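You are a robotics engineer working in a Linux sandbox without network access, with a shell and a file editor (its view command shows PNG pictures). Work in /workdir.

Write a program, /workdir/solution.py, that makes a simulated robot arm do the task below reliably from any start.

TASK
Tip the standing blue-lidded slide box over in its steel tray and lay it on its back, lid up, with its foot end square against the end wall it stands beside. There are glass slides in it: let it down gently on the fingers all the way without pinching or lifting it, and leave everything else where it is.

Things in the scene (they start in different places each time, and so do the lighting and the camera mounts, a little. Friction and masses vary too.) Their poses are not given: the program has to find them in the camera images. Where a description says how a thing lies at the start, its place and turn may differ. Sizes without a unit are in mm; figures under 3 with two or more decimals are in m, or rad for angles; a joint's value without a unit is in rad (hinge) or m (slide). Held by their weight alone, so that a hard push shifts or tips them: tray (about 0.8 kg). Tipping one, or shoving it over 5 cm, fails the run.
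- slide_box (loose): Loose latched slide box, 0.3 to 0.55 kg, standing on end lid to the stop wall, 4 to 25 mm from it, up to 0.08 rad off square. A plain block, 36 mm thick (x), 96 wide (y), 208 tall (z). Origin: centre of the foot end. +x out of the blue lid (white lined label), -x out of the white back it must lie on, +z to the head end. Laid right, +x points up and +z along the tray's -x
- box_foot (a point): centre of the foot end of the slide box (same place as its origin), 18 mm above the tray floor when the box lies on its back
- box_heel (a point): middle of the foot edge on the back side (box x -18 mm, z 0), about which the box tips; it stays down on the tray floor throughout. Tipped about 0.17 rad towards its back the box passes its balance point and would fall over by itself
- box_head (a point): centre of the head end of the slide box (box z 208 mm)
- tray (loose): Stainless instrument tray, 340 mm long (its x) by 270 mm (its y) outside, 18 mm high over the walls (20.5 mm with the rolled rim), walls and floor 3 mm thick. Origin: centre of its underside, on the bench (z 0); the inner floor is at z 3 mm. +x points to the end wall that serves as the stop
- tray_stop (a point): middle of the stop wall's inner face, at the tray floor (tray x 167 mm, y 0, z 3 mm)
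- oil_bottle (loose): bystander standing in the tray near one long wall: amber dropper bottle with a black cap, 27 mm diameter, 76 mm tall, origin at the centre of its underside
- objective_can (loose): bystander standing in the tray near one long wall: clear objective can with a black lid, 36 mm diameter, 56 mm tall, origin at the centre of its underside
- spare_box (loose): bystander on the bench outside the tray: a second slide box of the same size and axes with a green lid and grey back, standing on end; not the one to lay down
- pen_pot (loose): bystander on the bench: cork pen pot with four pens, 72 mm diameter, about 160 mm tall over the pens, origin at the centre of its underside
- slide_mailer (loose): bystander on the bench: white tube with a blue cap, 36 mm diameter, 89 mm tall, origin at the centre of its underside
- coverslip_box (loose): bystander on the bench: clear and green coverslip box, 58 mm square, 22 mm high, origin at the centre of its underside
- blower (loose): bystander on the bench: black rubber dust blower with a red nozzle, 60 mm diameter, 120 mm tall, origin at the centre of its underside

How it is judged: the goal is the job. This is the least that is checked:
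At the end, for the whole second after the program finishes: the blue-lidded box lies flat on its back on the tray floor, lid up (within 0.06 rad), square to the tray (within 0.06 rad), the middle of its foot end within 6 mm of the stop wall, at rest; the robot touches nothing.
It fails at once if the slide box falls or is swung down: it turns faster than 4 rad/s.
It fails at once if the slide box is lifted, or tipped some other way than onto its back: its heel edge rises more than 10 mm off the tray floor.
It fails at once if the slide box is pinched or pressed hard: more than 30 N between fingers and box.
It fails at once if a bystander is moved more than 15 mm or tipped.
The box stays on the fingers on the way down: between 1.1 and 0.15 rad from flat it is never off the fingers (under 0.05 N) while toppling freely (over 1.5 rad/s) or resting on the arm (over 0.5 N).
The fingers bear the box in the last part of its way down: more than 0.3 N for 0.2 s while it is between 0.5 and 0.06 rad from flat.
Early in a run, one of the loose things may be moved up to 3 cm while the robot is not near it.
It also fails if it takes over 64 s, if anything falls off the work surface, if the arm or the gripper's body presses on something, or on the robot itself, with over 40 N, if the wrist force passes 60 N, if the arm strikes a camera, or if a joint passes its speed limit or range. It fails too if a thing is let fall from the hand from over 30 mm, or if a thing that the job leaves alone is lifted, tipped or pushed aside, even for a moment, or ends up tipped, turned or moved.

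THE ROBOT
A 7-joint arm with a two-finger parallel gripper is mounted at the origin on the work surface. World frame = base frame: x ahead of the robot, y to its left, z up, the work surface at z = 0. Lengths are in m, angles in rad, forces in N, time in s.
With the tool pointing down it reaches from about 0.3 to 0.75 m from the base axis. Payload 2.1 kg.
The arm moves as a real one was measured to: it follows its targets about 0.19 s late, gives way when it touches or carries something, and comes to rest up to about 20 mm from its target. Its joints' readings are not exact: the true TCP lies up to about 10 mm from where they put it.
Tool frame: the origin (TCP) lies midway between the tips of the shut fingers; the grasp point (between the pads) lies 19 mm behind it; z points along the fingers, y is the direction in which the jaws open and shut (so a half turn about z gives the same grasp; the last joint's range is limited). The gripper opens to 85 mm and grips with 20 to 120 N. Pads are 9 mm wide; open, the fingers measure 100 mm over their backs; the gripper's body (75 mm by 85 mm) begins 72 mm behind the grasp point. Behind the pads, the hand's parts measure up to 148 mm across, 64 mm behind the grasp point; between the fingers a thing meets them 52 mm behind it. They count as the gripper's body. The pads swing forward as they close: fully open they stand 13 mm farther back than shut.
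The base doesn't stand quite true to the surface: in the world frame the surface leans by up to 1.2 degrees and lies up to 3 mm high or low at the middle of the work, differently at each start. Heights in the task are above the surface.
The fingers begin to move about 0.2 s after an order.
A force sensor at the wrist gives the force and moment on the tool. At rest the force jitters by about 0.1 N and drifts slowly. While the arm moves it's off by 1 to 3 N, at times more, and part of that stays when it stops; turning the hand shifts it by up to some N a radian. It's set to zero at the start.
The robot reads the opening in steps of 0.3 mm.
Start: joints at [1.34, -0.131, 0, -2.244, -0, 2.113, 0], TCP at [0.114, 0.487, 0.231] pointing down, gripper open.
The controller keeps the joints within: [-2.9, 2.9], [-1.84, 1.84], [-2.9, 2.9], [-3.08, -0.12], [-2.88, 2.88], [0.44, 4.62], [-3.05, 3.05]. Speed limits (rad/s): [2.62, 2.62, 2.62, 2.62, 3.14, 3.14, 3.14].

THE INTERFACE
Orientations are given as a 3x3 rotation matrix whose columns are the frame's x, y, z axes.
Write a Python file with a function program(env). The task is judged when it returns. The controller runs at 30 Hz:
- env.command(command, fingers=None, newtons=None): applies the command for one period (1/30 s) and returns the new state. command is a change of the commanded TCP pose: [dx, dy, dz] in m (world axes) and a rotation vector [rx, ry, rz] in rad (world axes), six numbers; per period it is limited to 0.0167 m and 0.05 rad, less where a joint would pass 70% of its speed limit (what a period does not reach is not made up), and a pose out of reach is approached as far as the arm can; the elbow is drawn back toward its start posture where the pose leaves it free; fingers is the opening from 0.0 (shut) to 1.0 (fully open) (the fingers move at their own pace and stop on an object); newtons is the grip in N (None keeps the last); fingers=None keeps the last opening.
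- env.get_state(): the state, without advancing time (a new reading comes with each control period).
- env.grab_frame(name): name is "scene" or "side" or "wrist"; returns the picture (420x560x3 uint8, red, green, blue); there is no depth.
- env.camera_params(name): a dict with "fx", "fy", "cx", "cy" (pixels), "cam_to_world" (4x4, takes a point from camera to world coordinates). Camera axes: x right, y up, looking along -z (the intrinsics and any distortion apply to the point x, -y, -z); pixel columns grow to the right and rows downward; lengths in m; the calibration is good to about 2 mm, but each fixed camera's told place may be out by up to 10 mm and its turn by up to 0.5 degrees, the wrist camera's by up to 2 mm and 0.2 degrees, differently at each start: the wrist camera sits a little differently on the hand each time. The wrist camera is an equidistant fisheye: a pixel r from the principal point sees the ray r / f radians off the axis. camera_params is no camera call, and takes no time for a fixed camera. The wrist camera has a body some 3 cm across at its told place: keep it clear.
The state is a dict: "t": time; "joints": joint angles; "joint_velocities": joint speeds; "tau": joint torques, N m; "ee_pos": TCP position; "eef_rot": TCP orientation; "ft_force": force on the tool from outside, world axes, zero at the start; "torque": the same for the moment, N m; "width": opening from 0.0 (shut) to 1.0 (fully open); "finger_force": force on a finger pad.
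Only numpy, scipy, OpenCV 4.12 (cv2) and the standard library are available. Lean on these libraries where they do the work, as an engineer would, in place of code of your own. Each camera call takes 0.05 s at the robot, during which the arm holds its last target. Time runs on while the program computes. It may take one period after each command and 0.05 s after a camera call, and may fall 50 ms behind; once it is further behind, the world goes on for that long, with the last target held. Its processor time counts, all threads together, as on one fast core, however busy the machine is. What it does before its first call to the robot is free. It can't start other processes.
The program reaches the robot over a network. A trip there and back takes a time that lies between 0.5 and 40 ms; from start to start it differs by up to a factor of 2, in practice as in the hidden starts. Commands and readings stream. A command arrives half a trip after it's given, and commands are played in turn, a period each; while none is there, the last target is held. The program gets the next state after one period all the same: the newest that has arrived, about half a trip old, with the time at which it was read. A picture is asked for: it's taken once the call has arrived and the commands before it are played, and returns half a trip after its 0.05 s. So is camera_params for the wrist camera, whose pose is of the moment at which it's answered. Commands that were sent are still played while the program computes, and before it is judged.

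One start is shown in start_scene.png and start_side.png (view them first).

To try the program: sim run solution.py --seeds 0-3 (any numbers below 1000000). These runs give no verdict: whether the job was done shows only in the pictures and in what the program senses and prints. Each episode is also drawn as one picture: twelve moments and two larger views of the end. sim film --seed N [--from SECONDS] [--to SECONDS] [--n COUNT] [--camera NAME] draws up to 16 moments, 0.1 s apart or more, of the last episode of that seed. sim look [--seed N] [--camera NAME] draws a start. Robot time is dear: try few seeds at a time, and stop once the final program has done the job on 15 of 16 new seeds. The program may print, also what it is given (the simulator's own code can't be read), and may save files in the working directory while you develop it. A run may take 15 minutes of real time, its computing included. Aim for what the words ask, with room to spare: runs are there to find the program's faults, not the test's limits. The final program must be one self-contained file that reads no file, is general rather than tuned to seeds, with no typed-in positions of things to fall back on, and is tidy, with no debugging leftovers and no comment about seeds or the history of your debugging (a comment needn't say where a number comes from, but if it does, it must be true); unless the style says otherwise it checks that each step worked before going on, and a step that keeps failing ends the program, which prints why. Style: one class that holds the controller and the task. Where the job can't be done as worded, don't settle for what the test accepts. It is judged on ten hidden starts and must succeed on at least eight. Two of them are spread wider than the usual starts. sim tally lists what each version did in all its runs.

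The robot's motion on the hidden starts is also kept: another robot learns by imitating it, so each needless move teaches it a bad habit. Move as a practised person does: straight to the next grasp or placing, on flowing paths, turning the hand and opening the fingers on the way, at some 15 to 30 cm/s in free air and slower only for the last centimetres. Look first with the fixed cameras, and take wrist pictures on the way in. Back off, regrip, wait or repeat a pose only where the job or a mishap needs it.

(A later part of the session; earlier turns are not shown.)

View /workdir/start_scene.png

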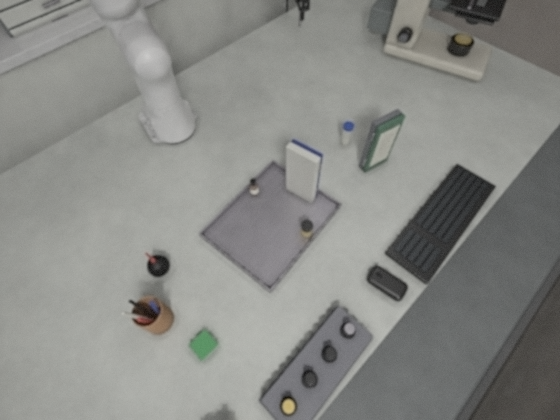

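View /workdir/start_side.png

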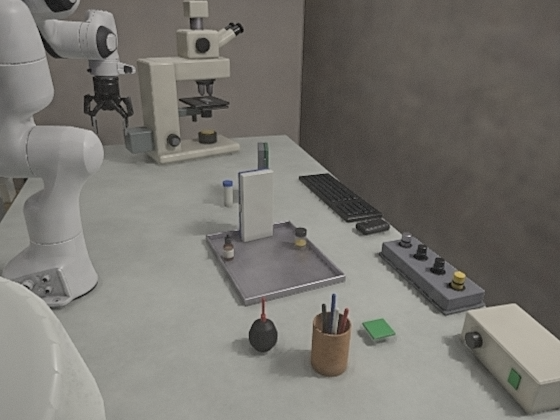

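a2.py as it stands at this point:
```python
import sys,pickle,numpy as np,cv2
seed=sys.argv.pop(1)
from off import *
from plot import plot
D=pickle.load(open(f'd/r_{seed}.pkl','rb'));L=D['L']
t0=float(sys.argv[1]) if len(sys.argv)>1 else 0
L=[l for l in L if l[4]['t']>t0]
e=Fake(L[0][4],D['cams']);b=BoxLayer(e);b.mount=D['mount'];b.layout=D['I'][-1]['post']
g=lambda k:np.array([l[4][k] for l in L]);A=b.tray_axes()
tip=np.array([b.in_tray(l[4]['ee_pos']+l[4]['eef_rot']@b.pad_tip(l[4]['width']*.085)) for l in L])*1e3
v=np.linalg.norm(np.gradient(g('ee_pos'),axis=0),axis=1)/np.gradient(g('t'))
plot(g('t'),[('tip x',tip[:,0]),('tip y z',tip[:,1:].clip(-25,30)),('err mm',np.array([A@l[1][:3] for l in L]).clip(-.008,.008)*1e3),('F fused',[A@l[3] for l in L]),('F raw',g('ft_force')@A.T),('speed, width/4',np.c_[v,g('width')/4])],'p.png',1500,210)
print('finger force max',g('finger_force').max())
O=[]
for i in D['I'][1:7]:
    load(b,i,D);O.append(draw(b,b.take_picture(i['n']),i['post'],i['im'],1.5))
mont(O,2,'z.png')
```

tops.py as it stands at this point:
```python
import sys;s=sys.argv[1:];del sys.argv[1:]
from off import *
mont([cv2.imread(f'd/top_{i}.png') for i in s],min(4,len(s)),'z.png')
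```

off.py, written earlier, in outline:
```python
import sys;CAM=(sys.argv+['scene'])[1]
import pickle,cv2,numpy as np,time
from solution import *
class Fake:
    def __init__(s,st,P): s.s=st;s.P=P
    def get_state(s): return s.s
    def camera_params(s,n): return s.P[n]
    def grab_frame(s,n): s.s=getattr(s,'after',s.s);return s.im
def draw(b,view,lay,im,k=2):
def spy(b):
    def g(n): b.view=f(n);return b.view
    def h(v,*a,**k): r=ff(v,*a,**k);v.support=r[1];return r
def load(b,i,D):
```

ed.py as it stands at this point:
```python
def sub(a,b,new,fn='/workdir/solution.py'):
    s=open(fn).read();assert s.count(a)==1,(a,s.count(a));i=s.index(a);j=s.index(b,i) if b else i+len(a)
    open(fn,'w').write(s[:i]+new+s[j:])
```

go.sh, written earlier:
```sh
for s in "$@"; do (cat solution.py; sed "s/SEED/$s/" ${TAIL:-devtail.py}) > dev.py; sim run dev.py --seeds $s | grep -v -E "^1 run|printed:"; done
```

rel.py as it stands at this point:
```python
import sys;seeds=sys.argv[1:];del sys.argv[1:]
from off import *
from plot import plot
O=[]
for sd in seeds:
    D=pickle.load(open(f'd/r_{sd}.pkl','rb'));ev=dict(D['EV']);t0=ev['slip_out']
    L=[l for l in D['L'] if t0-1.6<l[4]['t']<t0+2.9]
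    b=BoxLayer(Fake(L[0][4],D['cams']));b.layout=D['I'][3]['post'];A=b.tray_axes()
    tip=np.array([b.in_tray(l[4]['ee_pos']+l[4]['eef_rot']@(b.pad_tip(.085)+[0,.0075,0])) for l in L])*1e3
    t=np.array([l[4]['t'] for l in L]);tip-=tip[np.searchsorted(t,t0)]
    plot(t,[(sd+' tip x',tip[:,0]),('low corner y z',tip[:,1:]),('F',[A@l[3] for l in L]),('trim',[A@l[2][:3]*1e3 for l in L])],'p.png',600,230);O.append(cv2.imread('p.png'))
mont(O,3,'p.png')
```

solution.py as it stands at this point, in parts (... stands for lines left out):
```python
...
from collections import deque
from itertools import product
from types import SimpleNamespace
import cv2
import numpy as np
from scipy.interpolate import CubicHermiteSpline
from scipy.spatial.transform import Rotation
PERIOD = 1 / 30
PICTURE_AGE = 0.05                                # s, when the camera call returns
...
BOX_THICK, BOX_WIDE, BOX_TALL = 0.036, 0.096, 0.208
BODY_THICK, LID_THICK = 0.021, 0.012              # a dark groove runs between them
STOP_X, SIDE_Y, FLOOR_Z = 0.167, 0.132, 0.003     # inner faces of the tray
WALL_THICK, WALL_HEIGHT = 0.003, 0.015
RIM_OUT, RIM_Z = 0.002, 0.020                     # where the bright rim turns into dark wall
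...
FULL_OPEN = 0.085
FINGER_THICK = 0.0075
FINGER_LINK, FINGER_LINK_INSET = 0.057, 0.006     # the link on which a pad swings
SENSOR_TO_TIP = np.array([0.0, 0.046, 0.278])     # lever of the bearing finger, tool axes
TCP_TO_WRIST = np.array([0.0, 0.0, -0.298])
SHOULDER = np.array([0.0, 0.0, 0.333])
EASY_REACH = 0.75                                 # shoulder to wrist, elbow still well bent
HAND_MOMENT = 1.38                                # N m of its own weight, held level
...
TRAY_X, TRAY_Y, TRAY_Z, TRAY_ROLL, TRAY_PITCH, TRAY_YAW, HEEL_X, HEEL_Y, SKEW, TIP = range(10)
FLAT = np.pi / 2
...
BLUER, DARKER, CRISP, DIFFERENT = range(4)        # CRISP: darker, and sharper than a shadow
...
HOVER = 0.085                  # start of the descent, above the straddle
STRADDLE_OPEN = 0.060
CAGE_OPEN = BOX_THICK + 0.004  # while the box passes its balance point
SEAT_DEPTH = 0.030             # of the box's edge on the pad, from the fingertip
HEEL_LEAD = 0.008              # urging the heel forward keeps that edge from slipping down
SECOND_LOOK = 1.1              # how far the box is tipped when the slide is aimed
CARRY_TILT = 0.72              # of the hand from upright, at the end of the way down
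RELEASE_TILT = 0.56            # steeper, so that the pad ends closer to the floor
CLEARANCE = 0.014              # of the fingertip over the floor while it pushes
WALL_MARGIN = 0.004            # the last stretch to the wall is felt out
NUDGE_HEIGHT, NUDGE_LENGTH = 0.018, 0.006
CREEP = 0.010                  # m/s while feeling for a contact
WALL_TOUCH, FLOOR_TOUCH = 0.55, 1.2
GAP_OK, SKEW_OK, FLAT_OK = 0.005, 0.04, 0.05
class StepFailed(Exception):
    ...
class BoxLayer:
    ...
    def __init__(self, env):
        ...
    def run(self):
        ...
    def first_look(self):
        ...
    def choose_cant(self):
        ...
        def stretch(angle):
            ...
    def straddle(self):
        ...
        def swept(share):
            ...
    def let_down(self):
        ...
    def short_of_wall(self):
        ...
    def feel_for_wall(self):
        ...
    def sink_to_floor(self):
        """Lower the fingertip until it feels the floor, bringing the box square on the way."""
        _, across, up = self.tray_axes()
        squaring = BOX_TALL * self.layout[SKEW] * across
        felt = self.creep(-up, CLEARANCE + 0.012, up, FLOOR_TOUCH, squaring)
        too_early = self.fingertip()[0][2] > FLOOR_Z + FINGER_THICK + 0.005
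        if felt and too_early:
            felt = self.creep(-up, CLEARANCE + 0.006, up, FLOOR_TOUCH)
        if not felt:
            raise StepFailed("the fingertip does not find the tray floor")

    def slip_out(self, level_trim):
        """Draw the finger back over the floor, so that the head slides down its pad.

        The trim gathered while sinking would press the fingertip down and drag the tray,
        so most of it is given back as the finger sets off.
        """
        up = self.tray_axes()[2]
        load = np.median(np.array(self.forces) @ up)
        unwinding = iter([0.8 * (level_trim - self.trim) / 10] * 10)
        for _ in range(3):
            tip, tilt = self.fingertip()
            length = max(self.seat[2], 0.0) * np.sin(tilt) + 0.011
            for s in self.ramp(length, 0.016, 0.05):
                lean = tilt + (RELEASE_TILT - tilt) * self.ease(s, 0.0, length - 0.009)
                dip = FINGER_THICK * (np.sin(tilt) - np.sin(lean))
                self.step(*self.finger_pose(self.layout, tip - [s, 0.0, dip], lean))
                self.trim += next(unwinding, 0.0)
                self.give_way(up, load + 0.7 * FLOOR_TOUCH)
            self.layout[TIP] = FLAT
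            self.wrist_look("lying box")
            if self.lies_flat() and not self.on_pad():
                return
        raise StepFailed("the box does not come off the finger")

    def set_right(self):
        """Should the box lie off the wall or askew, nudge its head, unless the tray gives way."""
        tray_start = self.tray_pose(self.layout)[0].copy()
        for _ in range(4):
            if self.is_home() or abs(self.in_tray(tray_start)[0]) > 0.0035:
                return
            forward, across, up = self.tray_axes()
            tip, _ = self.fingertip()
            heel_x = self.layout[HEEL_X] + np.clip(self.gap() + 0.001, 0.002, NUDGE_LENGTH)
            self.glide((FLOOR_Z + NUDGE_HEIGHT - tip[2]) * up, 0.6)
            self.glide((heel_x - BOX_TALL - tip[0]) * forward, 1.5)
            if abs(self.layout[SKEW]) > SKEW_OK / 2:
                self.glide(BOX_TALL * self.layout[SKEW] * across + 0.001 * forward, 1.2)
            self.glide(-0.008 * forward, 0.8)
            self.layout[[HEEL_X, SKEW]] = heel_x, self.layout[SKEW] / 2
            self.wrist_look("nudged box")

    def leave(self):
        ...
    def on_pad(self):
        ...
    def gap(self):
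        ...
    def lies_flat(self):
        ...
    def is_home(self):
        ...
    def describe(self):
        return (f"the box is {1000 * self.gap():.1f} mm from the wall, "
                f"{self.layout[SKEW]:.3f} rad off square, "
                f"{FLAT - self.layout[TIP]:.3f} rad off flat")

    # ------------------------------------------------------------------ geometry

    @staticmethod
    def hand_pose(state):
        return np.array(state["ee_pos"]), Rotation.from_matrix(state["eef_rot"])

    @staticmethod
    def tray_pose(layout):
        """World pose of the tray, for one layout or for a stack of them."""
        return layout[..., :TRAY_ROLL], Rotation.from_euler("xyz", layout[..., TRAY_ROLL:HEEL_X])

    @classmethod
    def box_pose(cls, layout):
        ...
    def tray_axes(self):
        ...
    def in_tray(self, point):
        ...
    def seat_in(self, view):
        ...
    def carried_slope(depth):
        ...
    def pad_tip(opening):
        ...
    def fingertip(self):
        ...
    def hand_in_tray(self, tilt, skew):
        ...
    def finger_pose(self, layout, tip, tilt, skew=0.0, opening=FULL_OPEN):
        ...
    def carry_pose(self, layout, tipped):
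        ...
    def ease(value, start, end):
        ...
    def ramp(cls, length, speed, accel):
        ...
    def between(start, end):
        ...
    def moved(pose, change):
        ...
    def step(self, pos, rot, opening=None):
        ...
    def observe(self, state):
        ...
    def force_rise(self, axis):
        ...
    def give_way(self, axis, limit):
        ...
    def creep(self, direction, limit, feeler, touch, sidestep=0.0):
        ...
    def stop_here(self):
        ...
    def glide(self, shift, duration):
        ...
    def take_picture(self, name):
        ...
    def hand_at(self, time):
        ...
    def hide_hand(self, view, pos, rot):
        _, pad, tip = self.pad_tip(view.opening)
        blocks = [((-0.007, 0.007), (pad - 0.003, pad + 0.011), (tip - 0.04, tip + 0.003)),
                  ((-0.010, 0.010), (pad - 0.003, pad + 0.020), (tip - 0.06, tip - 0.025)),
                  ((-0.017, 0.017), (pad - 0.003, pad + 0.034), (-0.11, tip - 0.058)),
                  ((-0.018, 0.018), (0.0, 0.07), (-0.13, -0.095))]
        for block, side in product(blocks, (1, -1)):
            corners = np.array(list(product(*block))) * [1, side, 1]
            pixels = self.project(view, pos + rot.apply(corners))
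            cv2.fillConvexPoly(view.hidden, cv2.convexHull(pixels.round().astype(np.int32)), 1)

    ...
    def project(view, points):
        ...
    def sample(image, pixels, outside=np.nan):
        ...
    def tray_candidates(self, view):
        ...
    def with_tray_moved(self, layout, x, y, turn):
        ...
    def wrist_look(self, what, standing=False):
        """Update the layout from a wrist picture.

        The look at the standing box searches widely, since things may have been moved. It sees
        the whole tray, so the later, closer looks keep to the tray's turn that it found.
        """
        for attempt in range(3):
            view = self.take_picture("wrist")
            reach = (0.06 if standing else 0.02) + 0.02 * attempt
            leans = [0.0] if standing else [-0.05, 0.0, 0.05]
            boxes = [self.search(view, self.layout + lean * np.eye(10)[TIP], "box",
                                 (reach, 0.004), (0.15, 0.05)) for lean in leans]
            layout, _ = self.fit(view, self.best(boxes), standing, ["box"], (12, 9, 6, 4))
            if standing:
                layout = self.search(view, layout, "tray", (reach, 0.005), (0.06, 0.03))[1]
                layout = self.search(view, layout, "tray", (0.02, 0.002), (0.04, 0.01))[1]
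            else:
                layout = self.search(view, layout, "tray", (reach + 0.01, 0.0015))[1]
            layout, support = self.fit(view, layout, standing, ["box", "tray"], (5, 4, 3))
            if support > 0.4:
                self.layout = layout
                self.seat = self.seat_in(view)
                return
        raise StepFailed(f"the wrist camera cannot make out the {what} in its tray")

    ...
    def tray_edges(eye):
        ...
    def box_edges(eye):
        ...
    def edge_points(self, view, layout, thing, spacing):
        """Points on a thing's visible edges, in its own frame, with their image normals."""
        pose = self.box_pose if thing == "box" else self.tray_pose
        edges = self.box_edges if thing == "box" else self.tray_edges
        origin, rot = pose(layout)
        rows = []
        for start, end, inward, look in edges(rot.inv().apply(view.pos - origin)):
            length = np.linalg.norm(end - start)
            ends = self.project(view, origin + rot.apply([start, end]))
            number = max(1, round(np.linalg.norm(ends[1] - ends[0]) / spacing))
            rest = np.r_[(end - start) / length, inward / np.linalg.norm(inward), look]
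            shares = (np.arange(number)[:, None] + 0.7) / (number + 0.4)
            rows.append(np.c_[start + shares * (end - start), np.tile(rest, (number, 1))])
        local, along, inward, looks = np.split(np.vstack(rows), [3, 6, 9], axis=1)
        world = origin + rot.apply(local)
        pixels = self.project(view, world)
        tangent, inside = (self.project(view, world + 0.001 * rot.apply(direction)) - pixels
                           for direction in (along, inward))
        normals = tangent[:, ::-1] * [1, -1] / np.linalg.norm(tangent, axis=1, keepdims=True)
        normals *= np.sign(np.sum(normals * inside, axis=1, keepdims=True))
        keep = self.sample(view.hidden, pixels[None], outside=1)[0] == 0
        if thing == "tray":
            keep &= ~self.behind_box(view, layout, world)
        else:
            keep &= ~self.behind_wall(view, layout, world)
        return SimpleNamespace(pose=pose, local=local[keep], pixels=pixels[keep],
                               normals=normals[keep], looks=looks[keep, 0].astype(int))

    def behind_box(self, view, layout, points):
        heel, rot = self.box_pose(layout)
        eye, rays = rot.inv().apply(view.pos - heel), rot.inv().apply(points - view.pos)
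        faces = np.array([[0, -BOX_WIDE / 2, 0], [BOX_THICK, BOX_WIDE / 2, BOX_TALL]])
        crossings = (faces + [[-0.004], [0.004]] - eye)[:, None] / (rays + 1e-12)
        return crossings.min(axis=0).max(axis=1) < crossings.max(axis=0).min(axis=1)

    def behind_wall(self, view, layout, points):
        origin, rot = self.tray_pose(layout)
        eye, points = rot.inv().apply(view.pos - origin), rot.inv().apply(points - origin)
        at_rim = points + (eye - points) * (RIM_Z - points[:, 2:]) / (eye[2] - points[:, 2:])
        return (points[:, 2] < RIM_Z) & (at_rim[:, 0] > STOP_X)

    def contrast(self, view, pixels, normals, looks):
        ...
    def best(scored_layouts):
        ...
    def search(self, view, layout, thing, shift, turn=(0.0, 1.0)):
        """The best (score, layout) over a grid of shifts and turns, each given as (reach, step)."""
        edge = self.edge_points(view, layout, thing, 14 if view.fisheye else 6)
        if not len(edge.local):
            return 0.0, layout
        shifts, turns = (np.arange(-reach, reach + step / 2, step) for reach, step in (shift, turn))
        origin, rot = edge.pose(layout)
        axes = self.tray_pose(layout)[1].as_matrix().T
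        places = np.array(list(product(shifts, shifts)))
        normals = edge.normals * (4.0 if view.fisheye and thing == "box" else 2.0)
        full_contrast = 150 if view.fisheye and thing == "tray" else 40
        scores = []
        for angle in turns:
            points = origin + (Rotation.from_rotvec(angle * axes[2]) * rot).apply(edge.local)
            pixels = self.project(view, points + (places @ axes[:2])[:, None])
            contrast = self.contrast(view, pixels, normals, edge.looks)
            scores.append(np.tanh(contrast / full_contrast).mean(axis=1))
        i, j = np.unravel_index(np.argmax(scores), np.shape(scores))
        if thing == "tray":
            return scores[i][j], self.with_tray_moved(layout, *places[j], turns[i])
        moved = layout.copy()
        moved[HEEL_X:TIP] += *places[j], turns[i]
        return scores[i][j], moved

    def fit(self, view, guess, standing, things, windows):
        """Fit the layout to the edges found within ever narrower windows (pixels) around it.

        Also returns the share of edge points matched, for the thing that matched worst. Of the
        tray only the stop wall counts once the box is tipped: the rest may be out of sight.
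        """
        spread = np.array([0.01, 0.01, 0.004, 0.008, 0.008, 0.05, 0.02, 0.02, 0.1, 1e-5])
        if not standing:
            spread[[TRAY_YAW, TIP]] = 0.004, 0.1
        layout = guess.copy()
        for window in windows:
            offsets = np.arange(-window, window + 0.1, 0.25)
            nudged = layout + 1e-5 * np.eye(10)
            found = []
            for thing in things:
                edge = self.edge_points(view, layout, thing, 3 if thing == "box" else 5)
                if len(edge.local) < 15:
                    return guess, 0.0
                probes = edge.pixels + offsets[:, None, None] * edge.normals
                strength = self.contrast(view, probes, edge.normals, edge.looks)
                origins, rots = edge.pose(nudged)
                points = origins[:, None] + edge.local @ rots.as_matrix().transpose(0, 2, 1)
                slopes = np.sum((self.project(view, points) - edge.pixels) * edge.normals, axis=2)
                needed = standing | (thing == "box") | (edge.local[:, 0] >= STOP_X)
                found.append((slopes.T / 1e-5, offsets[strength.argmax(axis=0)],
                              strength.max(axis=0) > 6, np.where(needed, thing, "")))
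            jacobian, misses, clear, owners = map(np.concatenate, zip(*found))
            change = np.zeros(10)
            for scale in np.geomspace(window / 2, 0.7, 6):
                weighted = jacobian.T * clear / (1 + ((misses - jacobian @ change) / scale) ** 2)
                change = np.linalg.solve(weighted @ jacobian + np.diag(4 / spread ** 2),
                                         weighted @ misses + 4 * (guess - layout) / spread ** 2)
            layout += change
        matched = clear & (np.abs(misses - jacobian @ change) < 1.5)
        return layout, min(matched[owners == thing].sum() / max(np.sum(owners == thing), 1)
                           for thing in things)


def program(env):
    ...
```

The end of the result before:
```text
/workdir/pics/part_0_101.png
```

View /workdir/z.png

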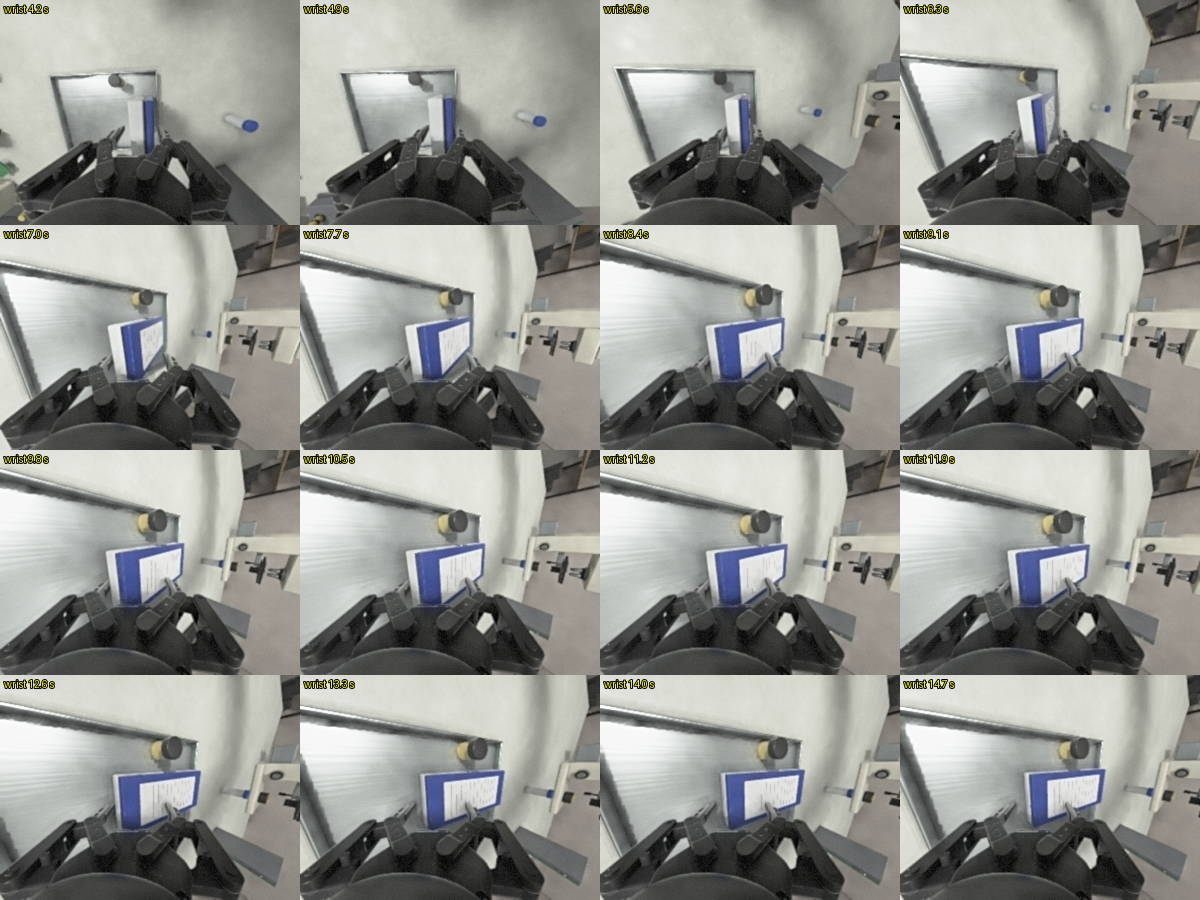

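```bash
cd /workdir; bash go.sh 101; python3 a2.py 101 4; python3 tops.py 101 1 9
```

View /workdir/p.png

View /workdir/z.png

```text
seed 101: ran (19.81 s, 0.59 s of it while the program computed)
  peaks (forces smoothed over 0.04 s; joint_speed as a share of its limit): {'wrist_N': 4.6, 'joint_speed': 0.26}
      fit 0.05 [ 0.4871 -0.0267 -0.0004  0.0009 -0.0016  1.7407  0.1163  0.0205 -0.037   0.    ] 0.64
      fit 2.58 [ 0.5055 -0.0783 -0.0037  0.002   0.0193  1.7617  0.1609  0.0195 -0.0276 -0.    ] 0.46
          seat [ 22.3 -10.6 -63.5]
      fit 7.02 [ 0.4916 -0.099  -0.0067 -0.018   0.0197  1.7624  0.188   0.0129  0.0471  1.0485] 0.27
      fit 7.07 [ 0.4746 -0.0333 -0.0082 -0.0218  0.0209  1.7626  0.1205  0.0084  0.0469  1.0719] 0.86
          seat [-4.6 -2.8 25.3]
      creep True went 12.9 tip over floor 13.7
      fit 9.72 [ 0.4765 -0.0334 -0.0074 -0.0149  0.0178  1.7646  0.1688  0.0123  0.0108  1.391 ] 0.93
          seat [-5.2 -1.5 27. ]
      creep True went 8.3 tip over floor 5.1
      fit 13.18 [ 0.4745 -0.0267 -0.0108 -0.022   0.0166  1.7667  0.1794  0.0101  0.0203  1.7863] 0.64
          seat [  4.2  -3.1 -67.1]
      fit 14.36 [ 0.4757 -0.0311 -0.0082 -0.0249  0.0158  1.7666  0.1678  0.0118 -0.0087  1.5508] 0.86
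          seat [ -4.9  11.8 -19.4]
    Done: the box is 3.8 mm from the wall, -0.009 rad off square, 0.020 rad off flat.
    [('straddle', 0.05), ('let_down', 3.92), ('creep', 8.47), ('creep', 9.72), ('slip_out', 10.97), ('leave', 14.36)] 15.625
    cant [0. 0. 0.]
    OVERHEAD gap -0.2 skew -0.015 support 0.88 yaw 1.767
seed 101 drawn, picture: /workdir/pics/film_48_101.png
highest fall 0 mm, largest shift of a thing to be left alone 3 mm
finger force max 5.778525388088411
```

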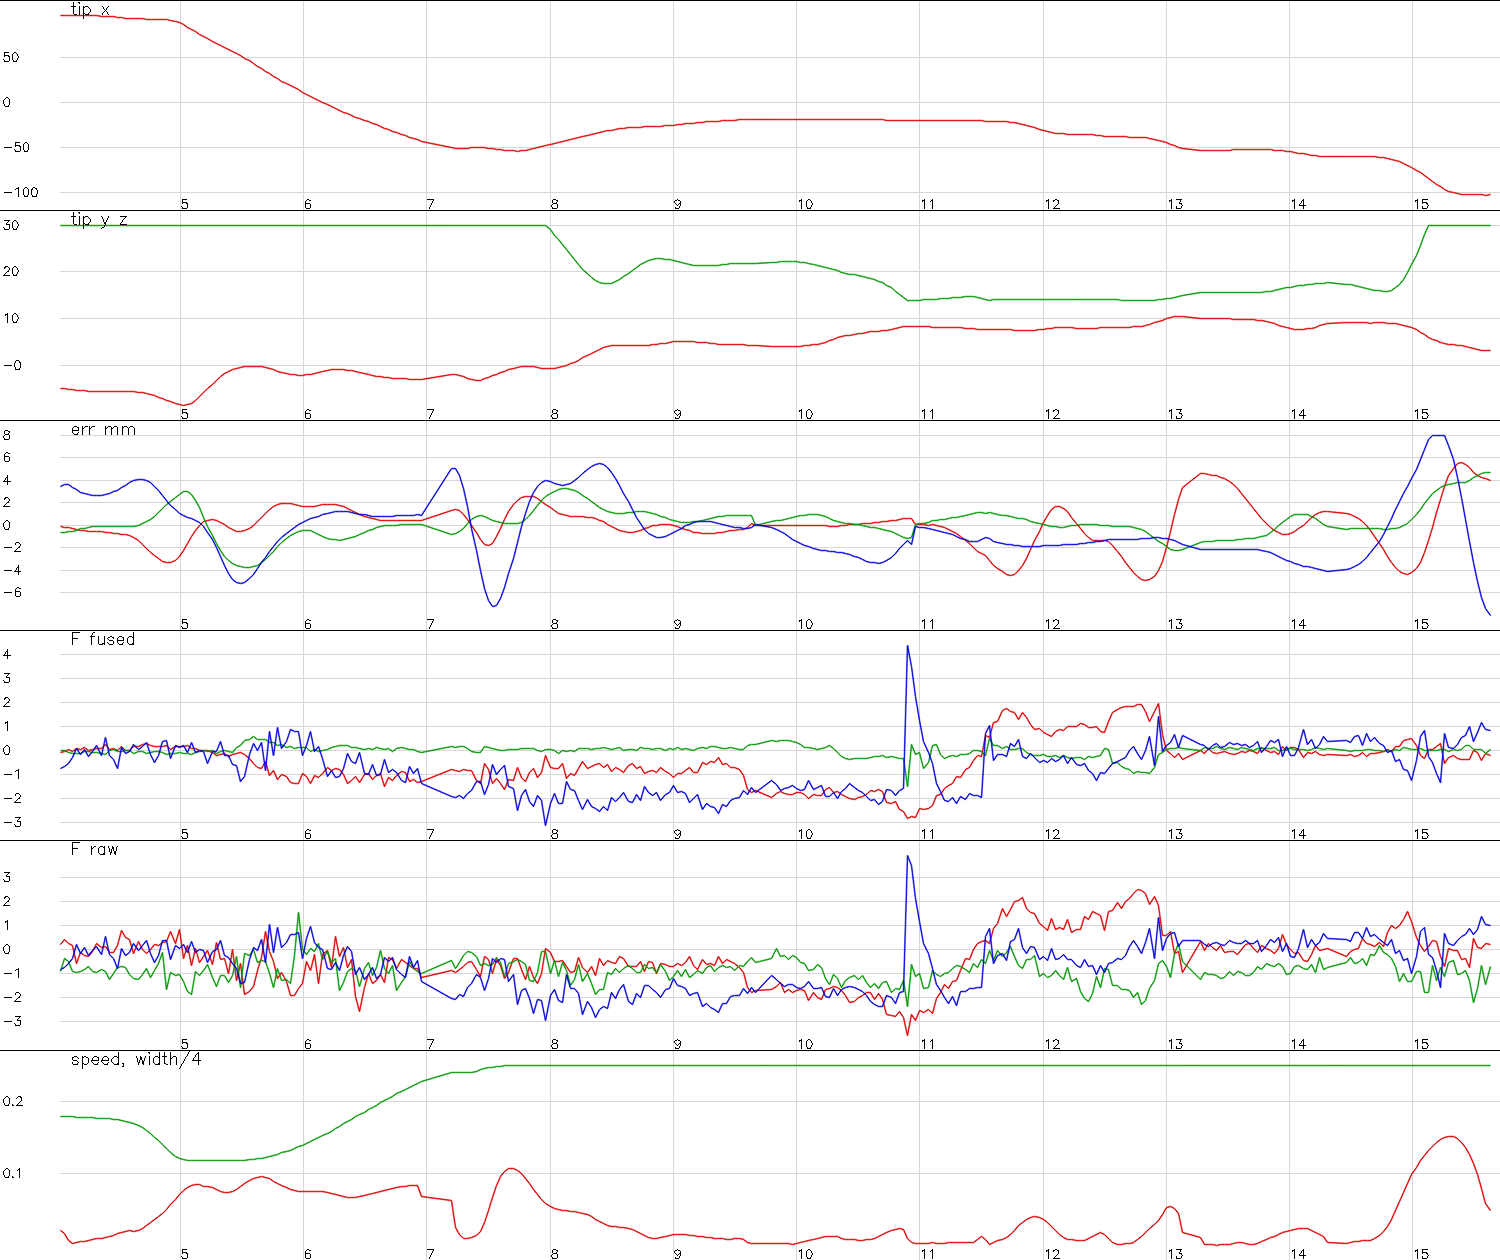

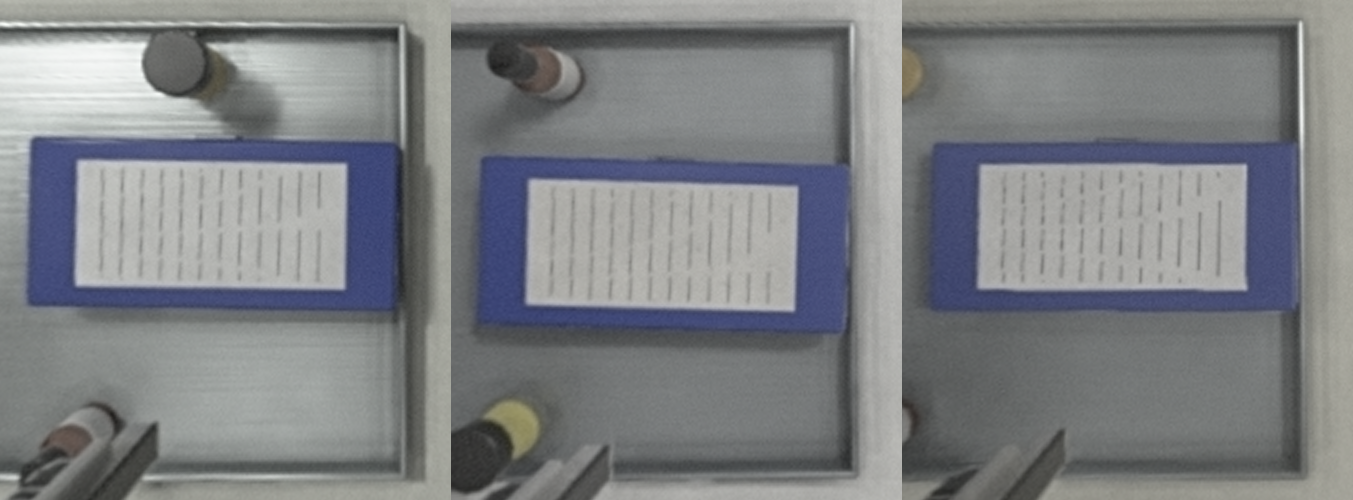

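```bash
cd /workdir; python3 a2.py 101 4; python3 -c "
import cv2,numpy as np
a=cv2.imread('z.png');cv2.imwrite('z.png',np.hstack([a[:630,:840],a[1260:,:840]]))"
```

View /workdir/z.png

```text
finger force max 5.778525388088411
```

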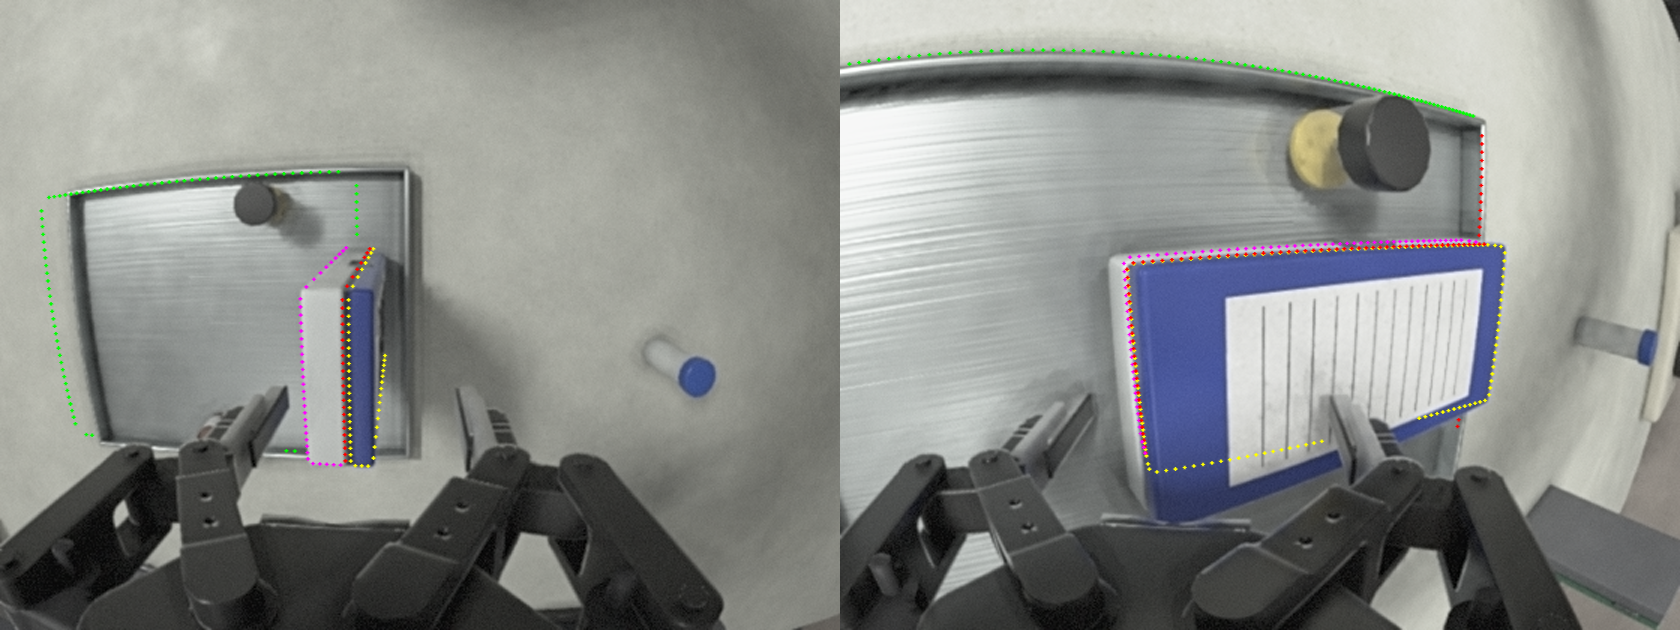

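```bash
cd /workdir; cat > stress.py <<'E'
import sys;del sys.argv[1:]
from off import *
cv2.setNumThreads(1);rng=np.random.default_rng(0);bad=0;n=0;T=[];sup=[]
for sd in [1,3,4,5,6,7,8,9,10,11,12,13,14,101]:
    D=pickle.load(open(f'd/r_{sd}.pkl','rb'));b=BoxLayer(Fake(D['L'][0][4],D['cams']));b.mount=D['mount'];spy(b)
    I=[D['I'][k] for k in ((1,2,4,5) if sd==101 else (1,2,3,4))];R=[]
    for r in range(12):
        row=[]
        for k,i in enumerate(I):
            load(b,i,D)
            if k==0:
                b.layout=D['I'][0]['post'].copy();a=rng.uniform(0,7);b.layout[[6,7] if r%2 else [0,1]]+=.03*np.array([np.cos(a),np.sin(a)])*(r>1)
            else:
                b.layout[9]=i['prior'][9]+rng.normal()*.012;b.layout[:3]+=rng.normal(size=3)*.0015
                if k==2:b.layout[[6,8]]=.167,0
            t=time.process_time()
            try:b.wrist_look('',k==0);ok=1
            except StepFailed: ok=0
            T.append(time.process_time()-t);sup.append(b.view.support)
            row.append([*b.seat*1e3,b.layout[6]*1e3*(k>0),b.layout[8]*200,ok*100])
        R.append(row)
    R=np.array(R);d=np.abs(R-np.median(R,0));n+=48
    for r,k in zip(*np.nonzero(d.max(2)>4)): bad+=1;print(sd,r,k,(R-np.median(R,0))[r,k].round(1))
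print(bad,n,np.percentile(T,[50,90,100]),np.percentile(sup,[0,2,10,50]))
E
echo before; python3 stress.py | tail -1
python3 - <<'E'
from ed import sub
sub('        keep = self.sample(view.hidden','    def behind_wall','''        hidden = view.hidden if thing == "box" else self.with_box_hidden(view, layout)
        keep = self.sample(hidden, pixels[None], outside=1)[0] == 0
        if thing == "box":
            keep &= ~self.behind_wall(view, layout, world)
        return SimpleNamespace(pose=pose, hidden=hidden, local=local[keep], pixels=pixels[keep],
                               normals=normals[keep], looks=looks[keep, 0].astype(int))

    def with_box_hidden(self, view, layout):
        heel, rot = self.box_pose(layout)
        spans = np.array([[0, BOX_THICK], [-BOX_WIDE / 2, BOX_WIDE / 2], [0, BOX_TALL]])
        corners = list(product(*(spans + [-0.004, 0.004])))
        hidden = view.hidden.copy()
        self.cover(hidden, view, heel + rot.apply(corners))
        return hidden

''')
sub('            pixels = self.project(view, pos + rot.apply(corners))','    @staticmethod\n    def project','''            self.cover(view.hidden, view, pos + rot.apply(corners))

    def cover(self, mask, view, corners):
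        """Mark the outline of a convex solid in a mask."""
        pixels = self.project(view, corners).round().astype(np.int32)
        cv2.fillConvexPoly(mask, cv2.convexHull(pixels), 1)

''')
sub('''            scores.append(np.tanh(contrast / full_contrast).mean(axis=1))
''',None,'''            contrast *= self.sample(edge.hidden, pixels, outside=1) == 0
            scores.append(np.tanh(contrast / full_contrast).mean(axis=1) - in_wall)
''')
sub('        scores = []\n',None,'''        toe = layout[HEEL_X] + BOX_THICK * (layout[TIP] < 0.1)
        in_wall = (thing == "tray") & (toe - places[:, 0] > STOP_X + 0.012)
        scores = []
''')
sub('''            leans = [0.0] if''','            if standing:','''            boxes = []
            for offset in (-1, 0, 1):
                guess = self.layout.copy()
                guess[TRAY_Z if standing else TIP] += offset * (0.006 if standing else 0.04)
                guess = self.search(view, guess, "box", (reach, 0.004), (0.12, 0.04))[1]
                layout, support = self.fit(view, guess, standing, ["box"], (9, 6, 4))
                boxes.append((support, layout))
            layout = self.best(boxes)
''')
sub('            layout += change\n',None,'            layout += change\n            layout[TIP] = min(layout[TIP], FLAT + 0.03)\n')
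sub('''                dip = FINGER''','                self.trim +=','''                self.step(*self.finger_pose(self.layout, tip - [s, 0.0, 0.0], lean))
''')
sub('''        _, across, up = self.tray_axes()
        squaring =''','        too_early','''        forward, across, up = self.tray_axes()
        squaring = BOX_TALL * self.layout[SKEW] * across
        arc_back = -0.001 * forward
        felt = self.creep(-up, CLEARANCE + 0.012, up, FLOOR_TOUCH, squaring + arc_back)
''')
E
echo after; python3 stress.py; python3 off.py 2>&1 | sed -n 1,16p | cut -c1-140
```

```text
before
13 672 [0.0442 0.059  0.1196] [0.4094 0.4667 0.6    0.7895]
after
6 4 1 [ 0.1 -0.1 -0.3  4.6  0.4  0. ]
6 6 1 [ 0.1 -0.2 -0.7  4.5  0.4  0. ]
6 10 1 [ 0.  -0.1 -0.4  4.4  0.4  0. ]
9 3 2 [-1.4  4.1 -3.8 -0.  -1.3  0. ]
9 9 2 [-1.4  4.1 -3.8  0.1 -1.4  0. ]
9 10 2 [-1.4  4.2 -3.7  0.1 -1.4  0. ]
9 11 2 [-1.4  4.1 -3.9  0.1 -1.3  0. ]
7 672 [0.0587 0.1198 0.1691] [0.4037 0.5222 0.6316 0.7882]
Traceback (most recent call last):
  File "/workdir/off.py", line 30, in <module>
    print(BoxLayer.hand_in_tray(.3,0).as_matrix())
          ~~~~~~~~~~~~~~~~~~~~~^^^^^^
TypeError: BoxLayer.hand_in_tray() missing 1 required positional argument: 'skew'
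```

```bash
cd /workdir; python3 - <<'E'
from ed import sub
sub('            for offset in (-1, 0, 1):','                layout, support = self.fit(view, guess','''            for lean in [0.0] if standing else [-0.04, 0.0, 0.04]:
                guess = self.layout.copy()
                guess[TIP] += lean
                guess = self.search(view, guess, "box", (reach, 0.004), (0.15, 0.05))[1]
''')
E
sed -i '/BoxLayer.hand_in_tray/d' off.py; python3 stress.py; python3 off.py 2>&1 | sed -n 1,14p | cut -c1-140;  awk 'length>100{print FNR": "length}' solution.py; sim run solution.py --seeds 200-205 | grep -v -E "printed|drawn"; sim tally | tail -1
```

```text
1 10 2 [-0.4  4.4 -3.9 -0.3 -0.9  0. ]
4 2 0 [-0.5  0.7  4.9  0.   0.5  0. ]
9 3 2 [-1.4  4.1 -3.8 -0.  -1.4  0. ]
9 6 2 [-1.4  4.2 -3.8  0.2 -1.3  0. ]
9 9 2 [-1.4  4.1 -3.9  0.  -1.4  0. ]
9 10 2 [-1.4  4.1 -3.9  0.  -1.3  0. ]
9 11 2 [-1.4  4.2 -3.8 -0.2 -1.4  0. ]
12 11 2 [ 0.2  6.6 -7.4 -0.5 -0.1  0. ]
8 672 [0.0564 0.0635 0.4343] [0.4054 0.5333 0.6316 0.7904]
0 [ 0.4999 -0.0267  0.0009  0.0018 -0.0026  1.3297  0.1397  0.0163  0.0049  0.    ] 0.71 0.14
1 [ 0.627   0.0671 -0.0007  0.001   0.0007  2.0018  0.113  -0.0067 -0.0494 -0.    ] 0.5357142857142857 0.139
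2 [ 0.543   0.0379 -0.0006 -0.0008 -0.002   1.3867  0.1321  0.0098 -0.0993  0.    ] 0.5714285714285714 0.138
3 [ 0.552   0.0231 -0.0019 -0.0018 -0.0035  1.7554  0.1178 -0.0038 -0.0881  0.    ] 0.42424242424242425 0.132
4 [ 0.534  -0.0821  0.003   0.0039 -0.0005  1.3901  0.1263 -0.0017 -0.0696  0.    ] 0.7878787878787878 0.127
5 [ 0.6404 -0.0347  0.0011  0.0006 -0.0031  1.5142  0.12    0.0048 -0.0959  0.    ] 0.5942028985507246 0.13
6 [ 0.443   0.063   0.0024  0.0022  0.0009  1.5911  0.129   0.0063 -0.1001 -0.    ] 0.6285714285714286 0.136
7 [ 0.5384  0.1512 -0.0013 -0.0027 -0.0025  1.4633  0.12    0.0076  0.0395  0.    ] 0.6339285714285714 0.133
8 [ 0.5925  0.1882 -0.0006  0.     -0.0003  1.8726  0.1218  0.0027 -0.0328  0.    ] 0.5213675213675214 0.141
9 [ 0.5966 -0.0084  0.0022  0.0022 -0.0015  1.8623  0.124   0.0153  0.0648  0.    ] 0.5740740740740741 0.141
10 [ 0.5727 -0.0622  0.0028  0.0017  0.0005  1.4196  0.1241 -0.0095  0.0082 -0.    ] 0.6538461538461539 0.136
11 [ 0.4741 -0.0137 -0.0006  0.001  -0.0018  1.3331  0.106   0.021  -0.0659  0.    ] 0.625 0.136
12 [ 0.449   0.1435 -0.0026 -0.0031 -0.0017  1.4454  0.1041 -0.0051 -0.0832  0.    ] 0.7714285714285715 0.135
13 [ 0.5609  0.101   0.0009  0.0011 -0.0011  1.4978  0.1185  0.0201 -0.1185  0.    ] 0.6111111111111112 0.137
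seed 200: ran (15.58 s, 0.49 s of it while the program computed)
  peaks (forces smoothed over 0.04 s; joint_speed as a share of its limit): {'wrist_N': 2.54, 'joint_speed': 0.29}
    Done: the box is 4.0 mm from the wall, -0.004 rad off square, 0.012 rad off flat.
seed 201: ran (16.01 s, 0.6 s of it while the program computed)
  peaks (forces smoothed over 0.04 s; joint_speed as a share of its limit): {'wrist_N': 2.37, 'joint_speed': 0.22}
    Done: the box is 1.8 mm from the wall, -0.014 rad off square, 0.006 rad off flat.
seed 202: ran (15.69 s, 0.5 s of it while the program computed)
  peaks (forces smoothed over 0.04 s; joint_speed as a share of its limit): {'wrist_N': 2.79, 'joint_speed': 0.2}
    Done: the box is 0.4 mm from the wall, -0.003 rad off square, -0.003 rad off flat.
seed 203: ran (14.54 s, 0.52 s of it while the program computed)
  peaks (forces smoothed over 0.04 s; joint_speed as a share of its limit): {'wrist_N': 3.3, 'joint_speed': 0.26}
    Done: the box is 2.8 mm from the wall, -0.004 rad off square, 0.007 rad off flat.
seed 204: ran (15.34 s, 0.45 s of it while the program computed)
  peaks (forces smoothed over 0.04 s; joint_speed as a share of its limit): {'wrist_N': 2.6, 'joint_speed': 0.24}
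    Done: the box is 0.1 mm from the wall, -0.002 rad off square, -0.021 rad off flat.
seed 205: ran (14.95 s, 0.49 s of it while the program computed)
  peaks (forces smoothed over 0.04 s; joint_speed as a share of its limit): {'wrist_N': 3.15, 'joint_speed': 0.27}
    Done: the box is 1.0 mm from the wall, 0.001 rad off square, 0.006 rad off flat.
6 run
version 26, solution.py as it stands: 6 runs, on seeds 200-205; peak wrist force 3 N, highest fall 0 mm, largest shift of a thing to be left alone 0 mm
```

```bash
cd /workdir; cat > fl.py <<'E'
from off import *
for i in range(14):
    D=pickle.load(open(f'd/s{i}.pkl','rb'));o=[];ref=None
    for key in ('scene','scene2','side','side2'):
        P={n:D[key.rstrip('2')+'_p'] for n in('scene','side')};P['wrist']=D['wrist_p'];e=Fake(D['s'],P);e.im=D[key];b=BoxLayer(e);spy(b)
        try:b.first_look()
        except StepFailed:pass
        h=b.box_pose(b.layout)[0];ref=h if ref is None else ref
        o.append('%s %.2f d=%3.0f'%(key,b.view.support,1e3*np.linalg.norm(h-ref)))
    print(i,*o,sep=' | ')
E
python3 fl.py
```

```text
0 | scene 0.71 d=  0 | scene2 0.70 d=  0 | side 0.05 d=199 | side2 0.05 d=199
1 | scene 0.54 d=  0 | scene2 0.53 d=  1 | side 0.67 d= 12 | side2 0.69 d= 11
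2 | scene 0.57 d=  0 | scene2 0.57 d=  0 | side 0.01 d=170 | side2 0.01 d=170
3 | scene 0.42 d=  0 | scene2 0.45 d=  0 | side 0.50 d= 26 | side2 0.48 d= 30
4 | scene 0.79 d=  0 | scene2 0.78 d=  1 | side 0.55 d=  7 | side2 0.57 d=  7
5 | scene 0.59 d=  0 | scene2 0.55 d=  0 | side 0.23 d=807 | side2 0.23 d=806
6 | scene 0.63 d=  0 | scene2 0.63 d=  0 | side 0.41 d= 21 | side2 0.39 d= 21
7 | scene 0.63 d=  0 | scene2 0.61 d=  0 | side 0.27 d= 56 | side2 0.26 d= 56
8 | scene 0.52 d=  0 | scene2 0.54 d=  0 | side 0.28 d= 88 | side2 0.01 d= 89
9 | scene 0.57 d=  0 | scene2 0.57 d=  1 | side 0.60 d=  9 | side2 0.60 d=  9
10 | scene 0.65 d=  0 | scene2 0.65 d=  0 | side 0.52 d= 17 | side2 0.52 d= 17
11 | scene 0.62 d=  0 | scene2 0.53 d=  1 | side 0.85 d= 25 | side2 0.85 d= 25
12 | scene 0.77 d=  0 | scene2 0.81 d=  0 | side 0.56 d= 20 | side2 0.58 d= 20
13 | scene 0.61 d=  0 | scene2 0.62 d=  0 | side 0.30 d= 11 | side2 0.31 d= 12
```

```bash
cd /workdir; for r in 206-210 211-215; do sim run solution.py --seeds $r | grep -v -E "printed|drawn"; sim tally | tail -1; done; python3 - <<'E'
import glob,cv2,numpy as np
t=[cv2.imread(glob.glob(f'pics/film_*_{s}.png')[0])[735:1015,70:470] for s in range(200,216)]
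cv2.imwrite('z.png',np.vstack([np.hstack(t[i:i+4]) for i in range(0,16,4)]))
E
grep -n "print(" solution.py
```

View /workdir/z.png

```text
seed 206: ran (16.38 s, 0.57 s of it while the program computed)
  peaks (forces smoothed over 0.04 s; joint_speed as a share of its limit): {'wrist_N': 3.48, 'joint_speed': 0.21}
    Done: the box is 2.6 mm from the wall, -0.009 rad off square, 0.017 rad off flat.
seed 207: ran (15.21 s, 0.48 s of it while the program computed)
  peaks (forces smoothed over 0.04 s; joint_speed as a share of its limit): {'wrist_N': 3.66, 'joint_speed': 0.25}
    Done: the box is 1.7 mm from the wall, -0.010 rad off square, -0.000 rad off flat.
seed 208: ran (16.02 s, 0.43 s of it while the program computed)
  peaks (forces smoothed over 0.04 s; joint_speed as a share of its limit): {'wrist_N': 2.65, 'joint_speed': 0.25}
    Done: the box is 1.7 mm from the wall, -0.004 rad off square, 0.023 rad off flat.
seed 209: ran (15.82 s, 0.47 s of it while the program computed)
  peaks (forces smoothed over 0.04 s; joint_speed as a share of its limit): {'wrist_N': 2.26, 'joint_speed': 0.27}
    Done: the box is 3.8 mm from the wall, 0.013 rad off square, -0.001 rad off flat.
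seed 210: ran (15.79 s, 0.47 s of it while the program computed)
  peaks (forces smoothed over 0.04 s; joint_speed as a share of its limit): {'wrist_N': 2.64, 'joint_speed': 0.22}
    Done: the box is 1.8 mm from the wall, -0.009 rad off square, -0.007 rad off flat.
5 run
version 26, solution.py as it stands: 11 runs, on seeds 200-210; peak wrist force 4 N, highest fall 0 mm, largest shift of a thing to be left alone 0 mm
seed 211: ran (15.82 s, 0.47 s of it while the program computed)
  peaks (forces smoothed over 0.04 s; joint_speed as a share of its limit): {'wrist_N': 3.07, 'joint_speed': 0.19}
    Done: the box is 3.1 mm from the wall, -0.007 rad off square, 0.019 rad off flat.
seed 212: ran (15.67 s, 0.47 s of it while the program computed)
  peaks (forces smoothed over 0.04 s; joint_speed as a share of its limit): {'wrist_N': 1.87, 'joint_speed': 0.21}
    Done: the box is 0.6 mm from the wall, -0.005 rad off square, 0.011 rad off flat.
seed 213: ran (15.53 s, 0.47 s of it while the program computed)
  peaks (forces smoothed over 0.04 s; joint_speed as a share of its limit): {'wrist_N': 2.96, 'joint_speed': 0.26}
    Done: the box is 2.9 mm from the wall, -0.017 rad off square, 0.002 rad off flat.
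seed 214: ran (15.65 s, 0.49 s of it while the program computed)
  peaks (forces smoothed over 0.04 s; joint_speed as a share of its limit): {'wrist_N': 3.16, 'joint_speed': 0.24}
    Done: the box is 2.7 mm from the wall, -0.011 rad off square, 0.013 rad off flat.
seed 215: ran (15.72 s, 0.42 s of it while the program computed)
  peaks (forces smoothed over 0.04 s; joint_speed as a share of its limit): {'wrist_N': 3.47, 'joint_speed': 0.17}
    Done: the box is 1.1 mm from the wall, -0.008 rad off square, 0.009 rad off flat.
5 run
version 26, solution.py as it stands: 16 runs, on seeds 200-215; peak wrist force 4 N, highest fall 0 mm, largest shift of a thing to be left alone 0 mm
107:            print(f"Stopped: {failure}.")
281:        print(f"Done: {self.describe()}.")
```

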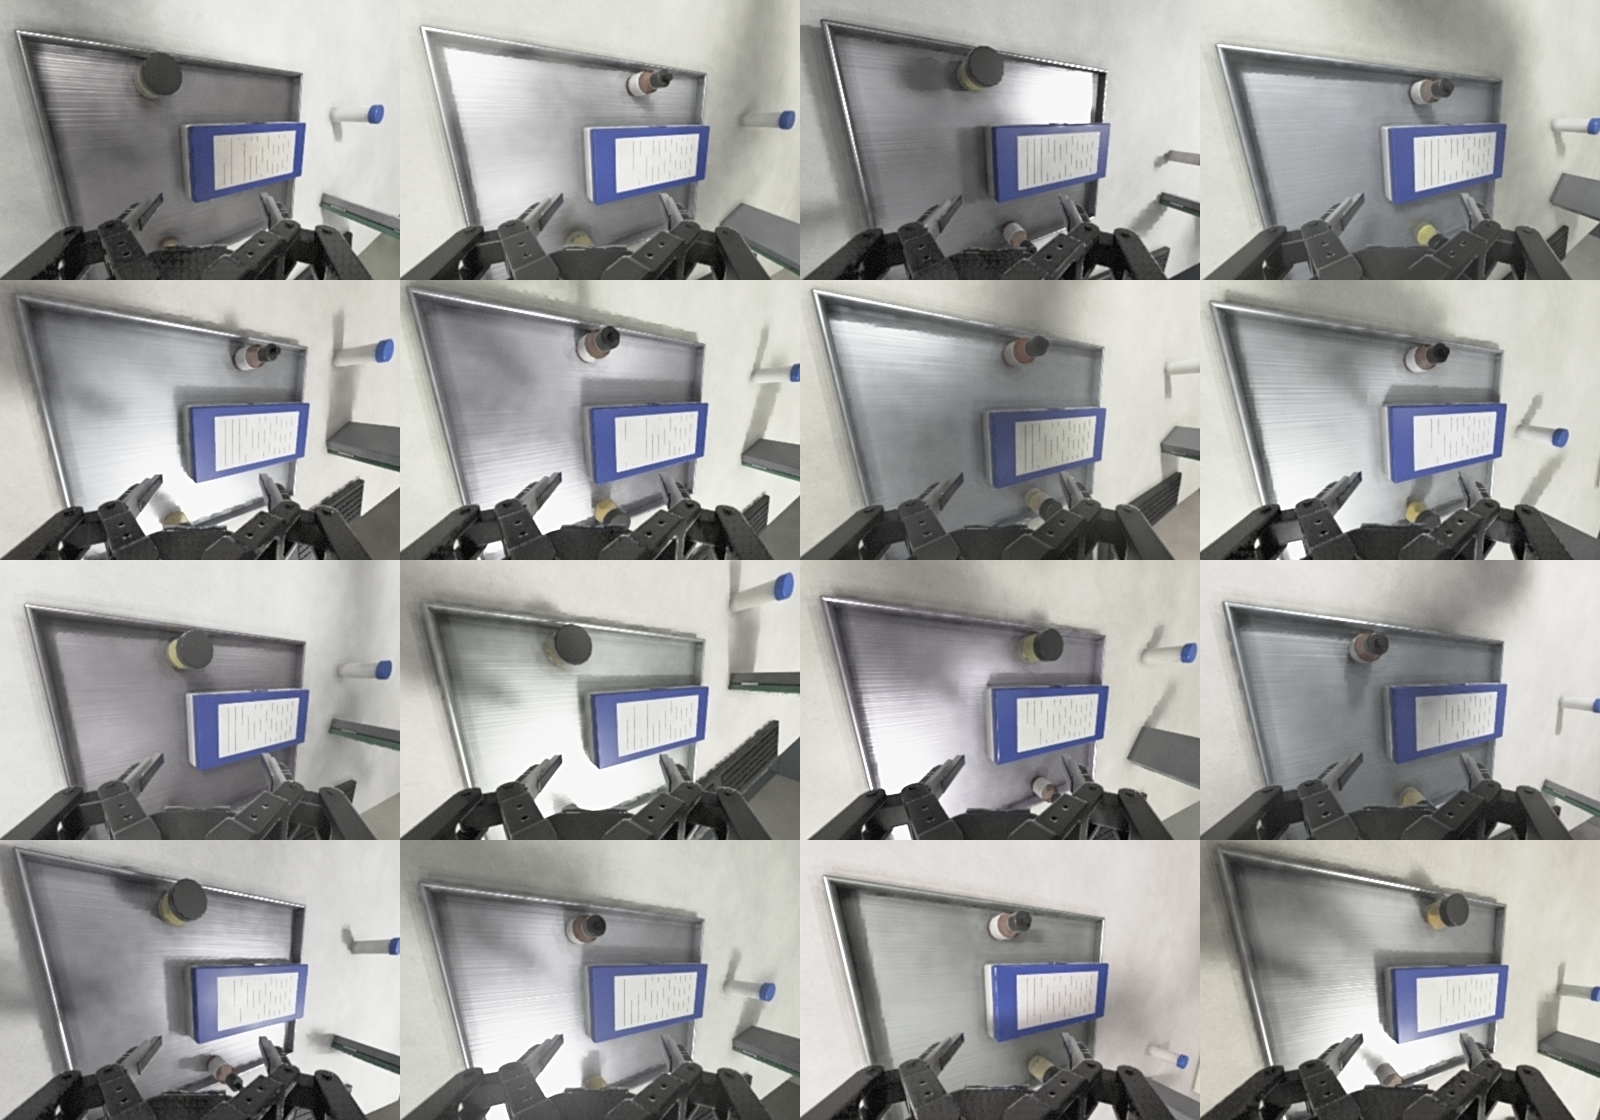

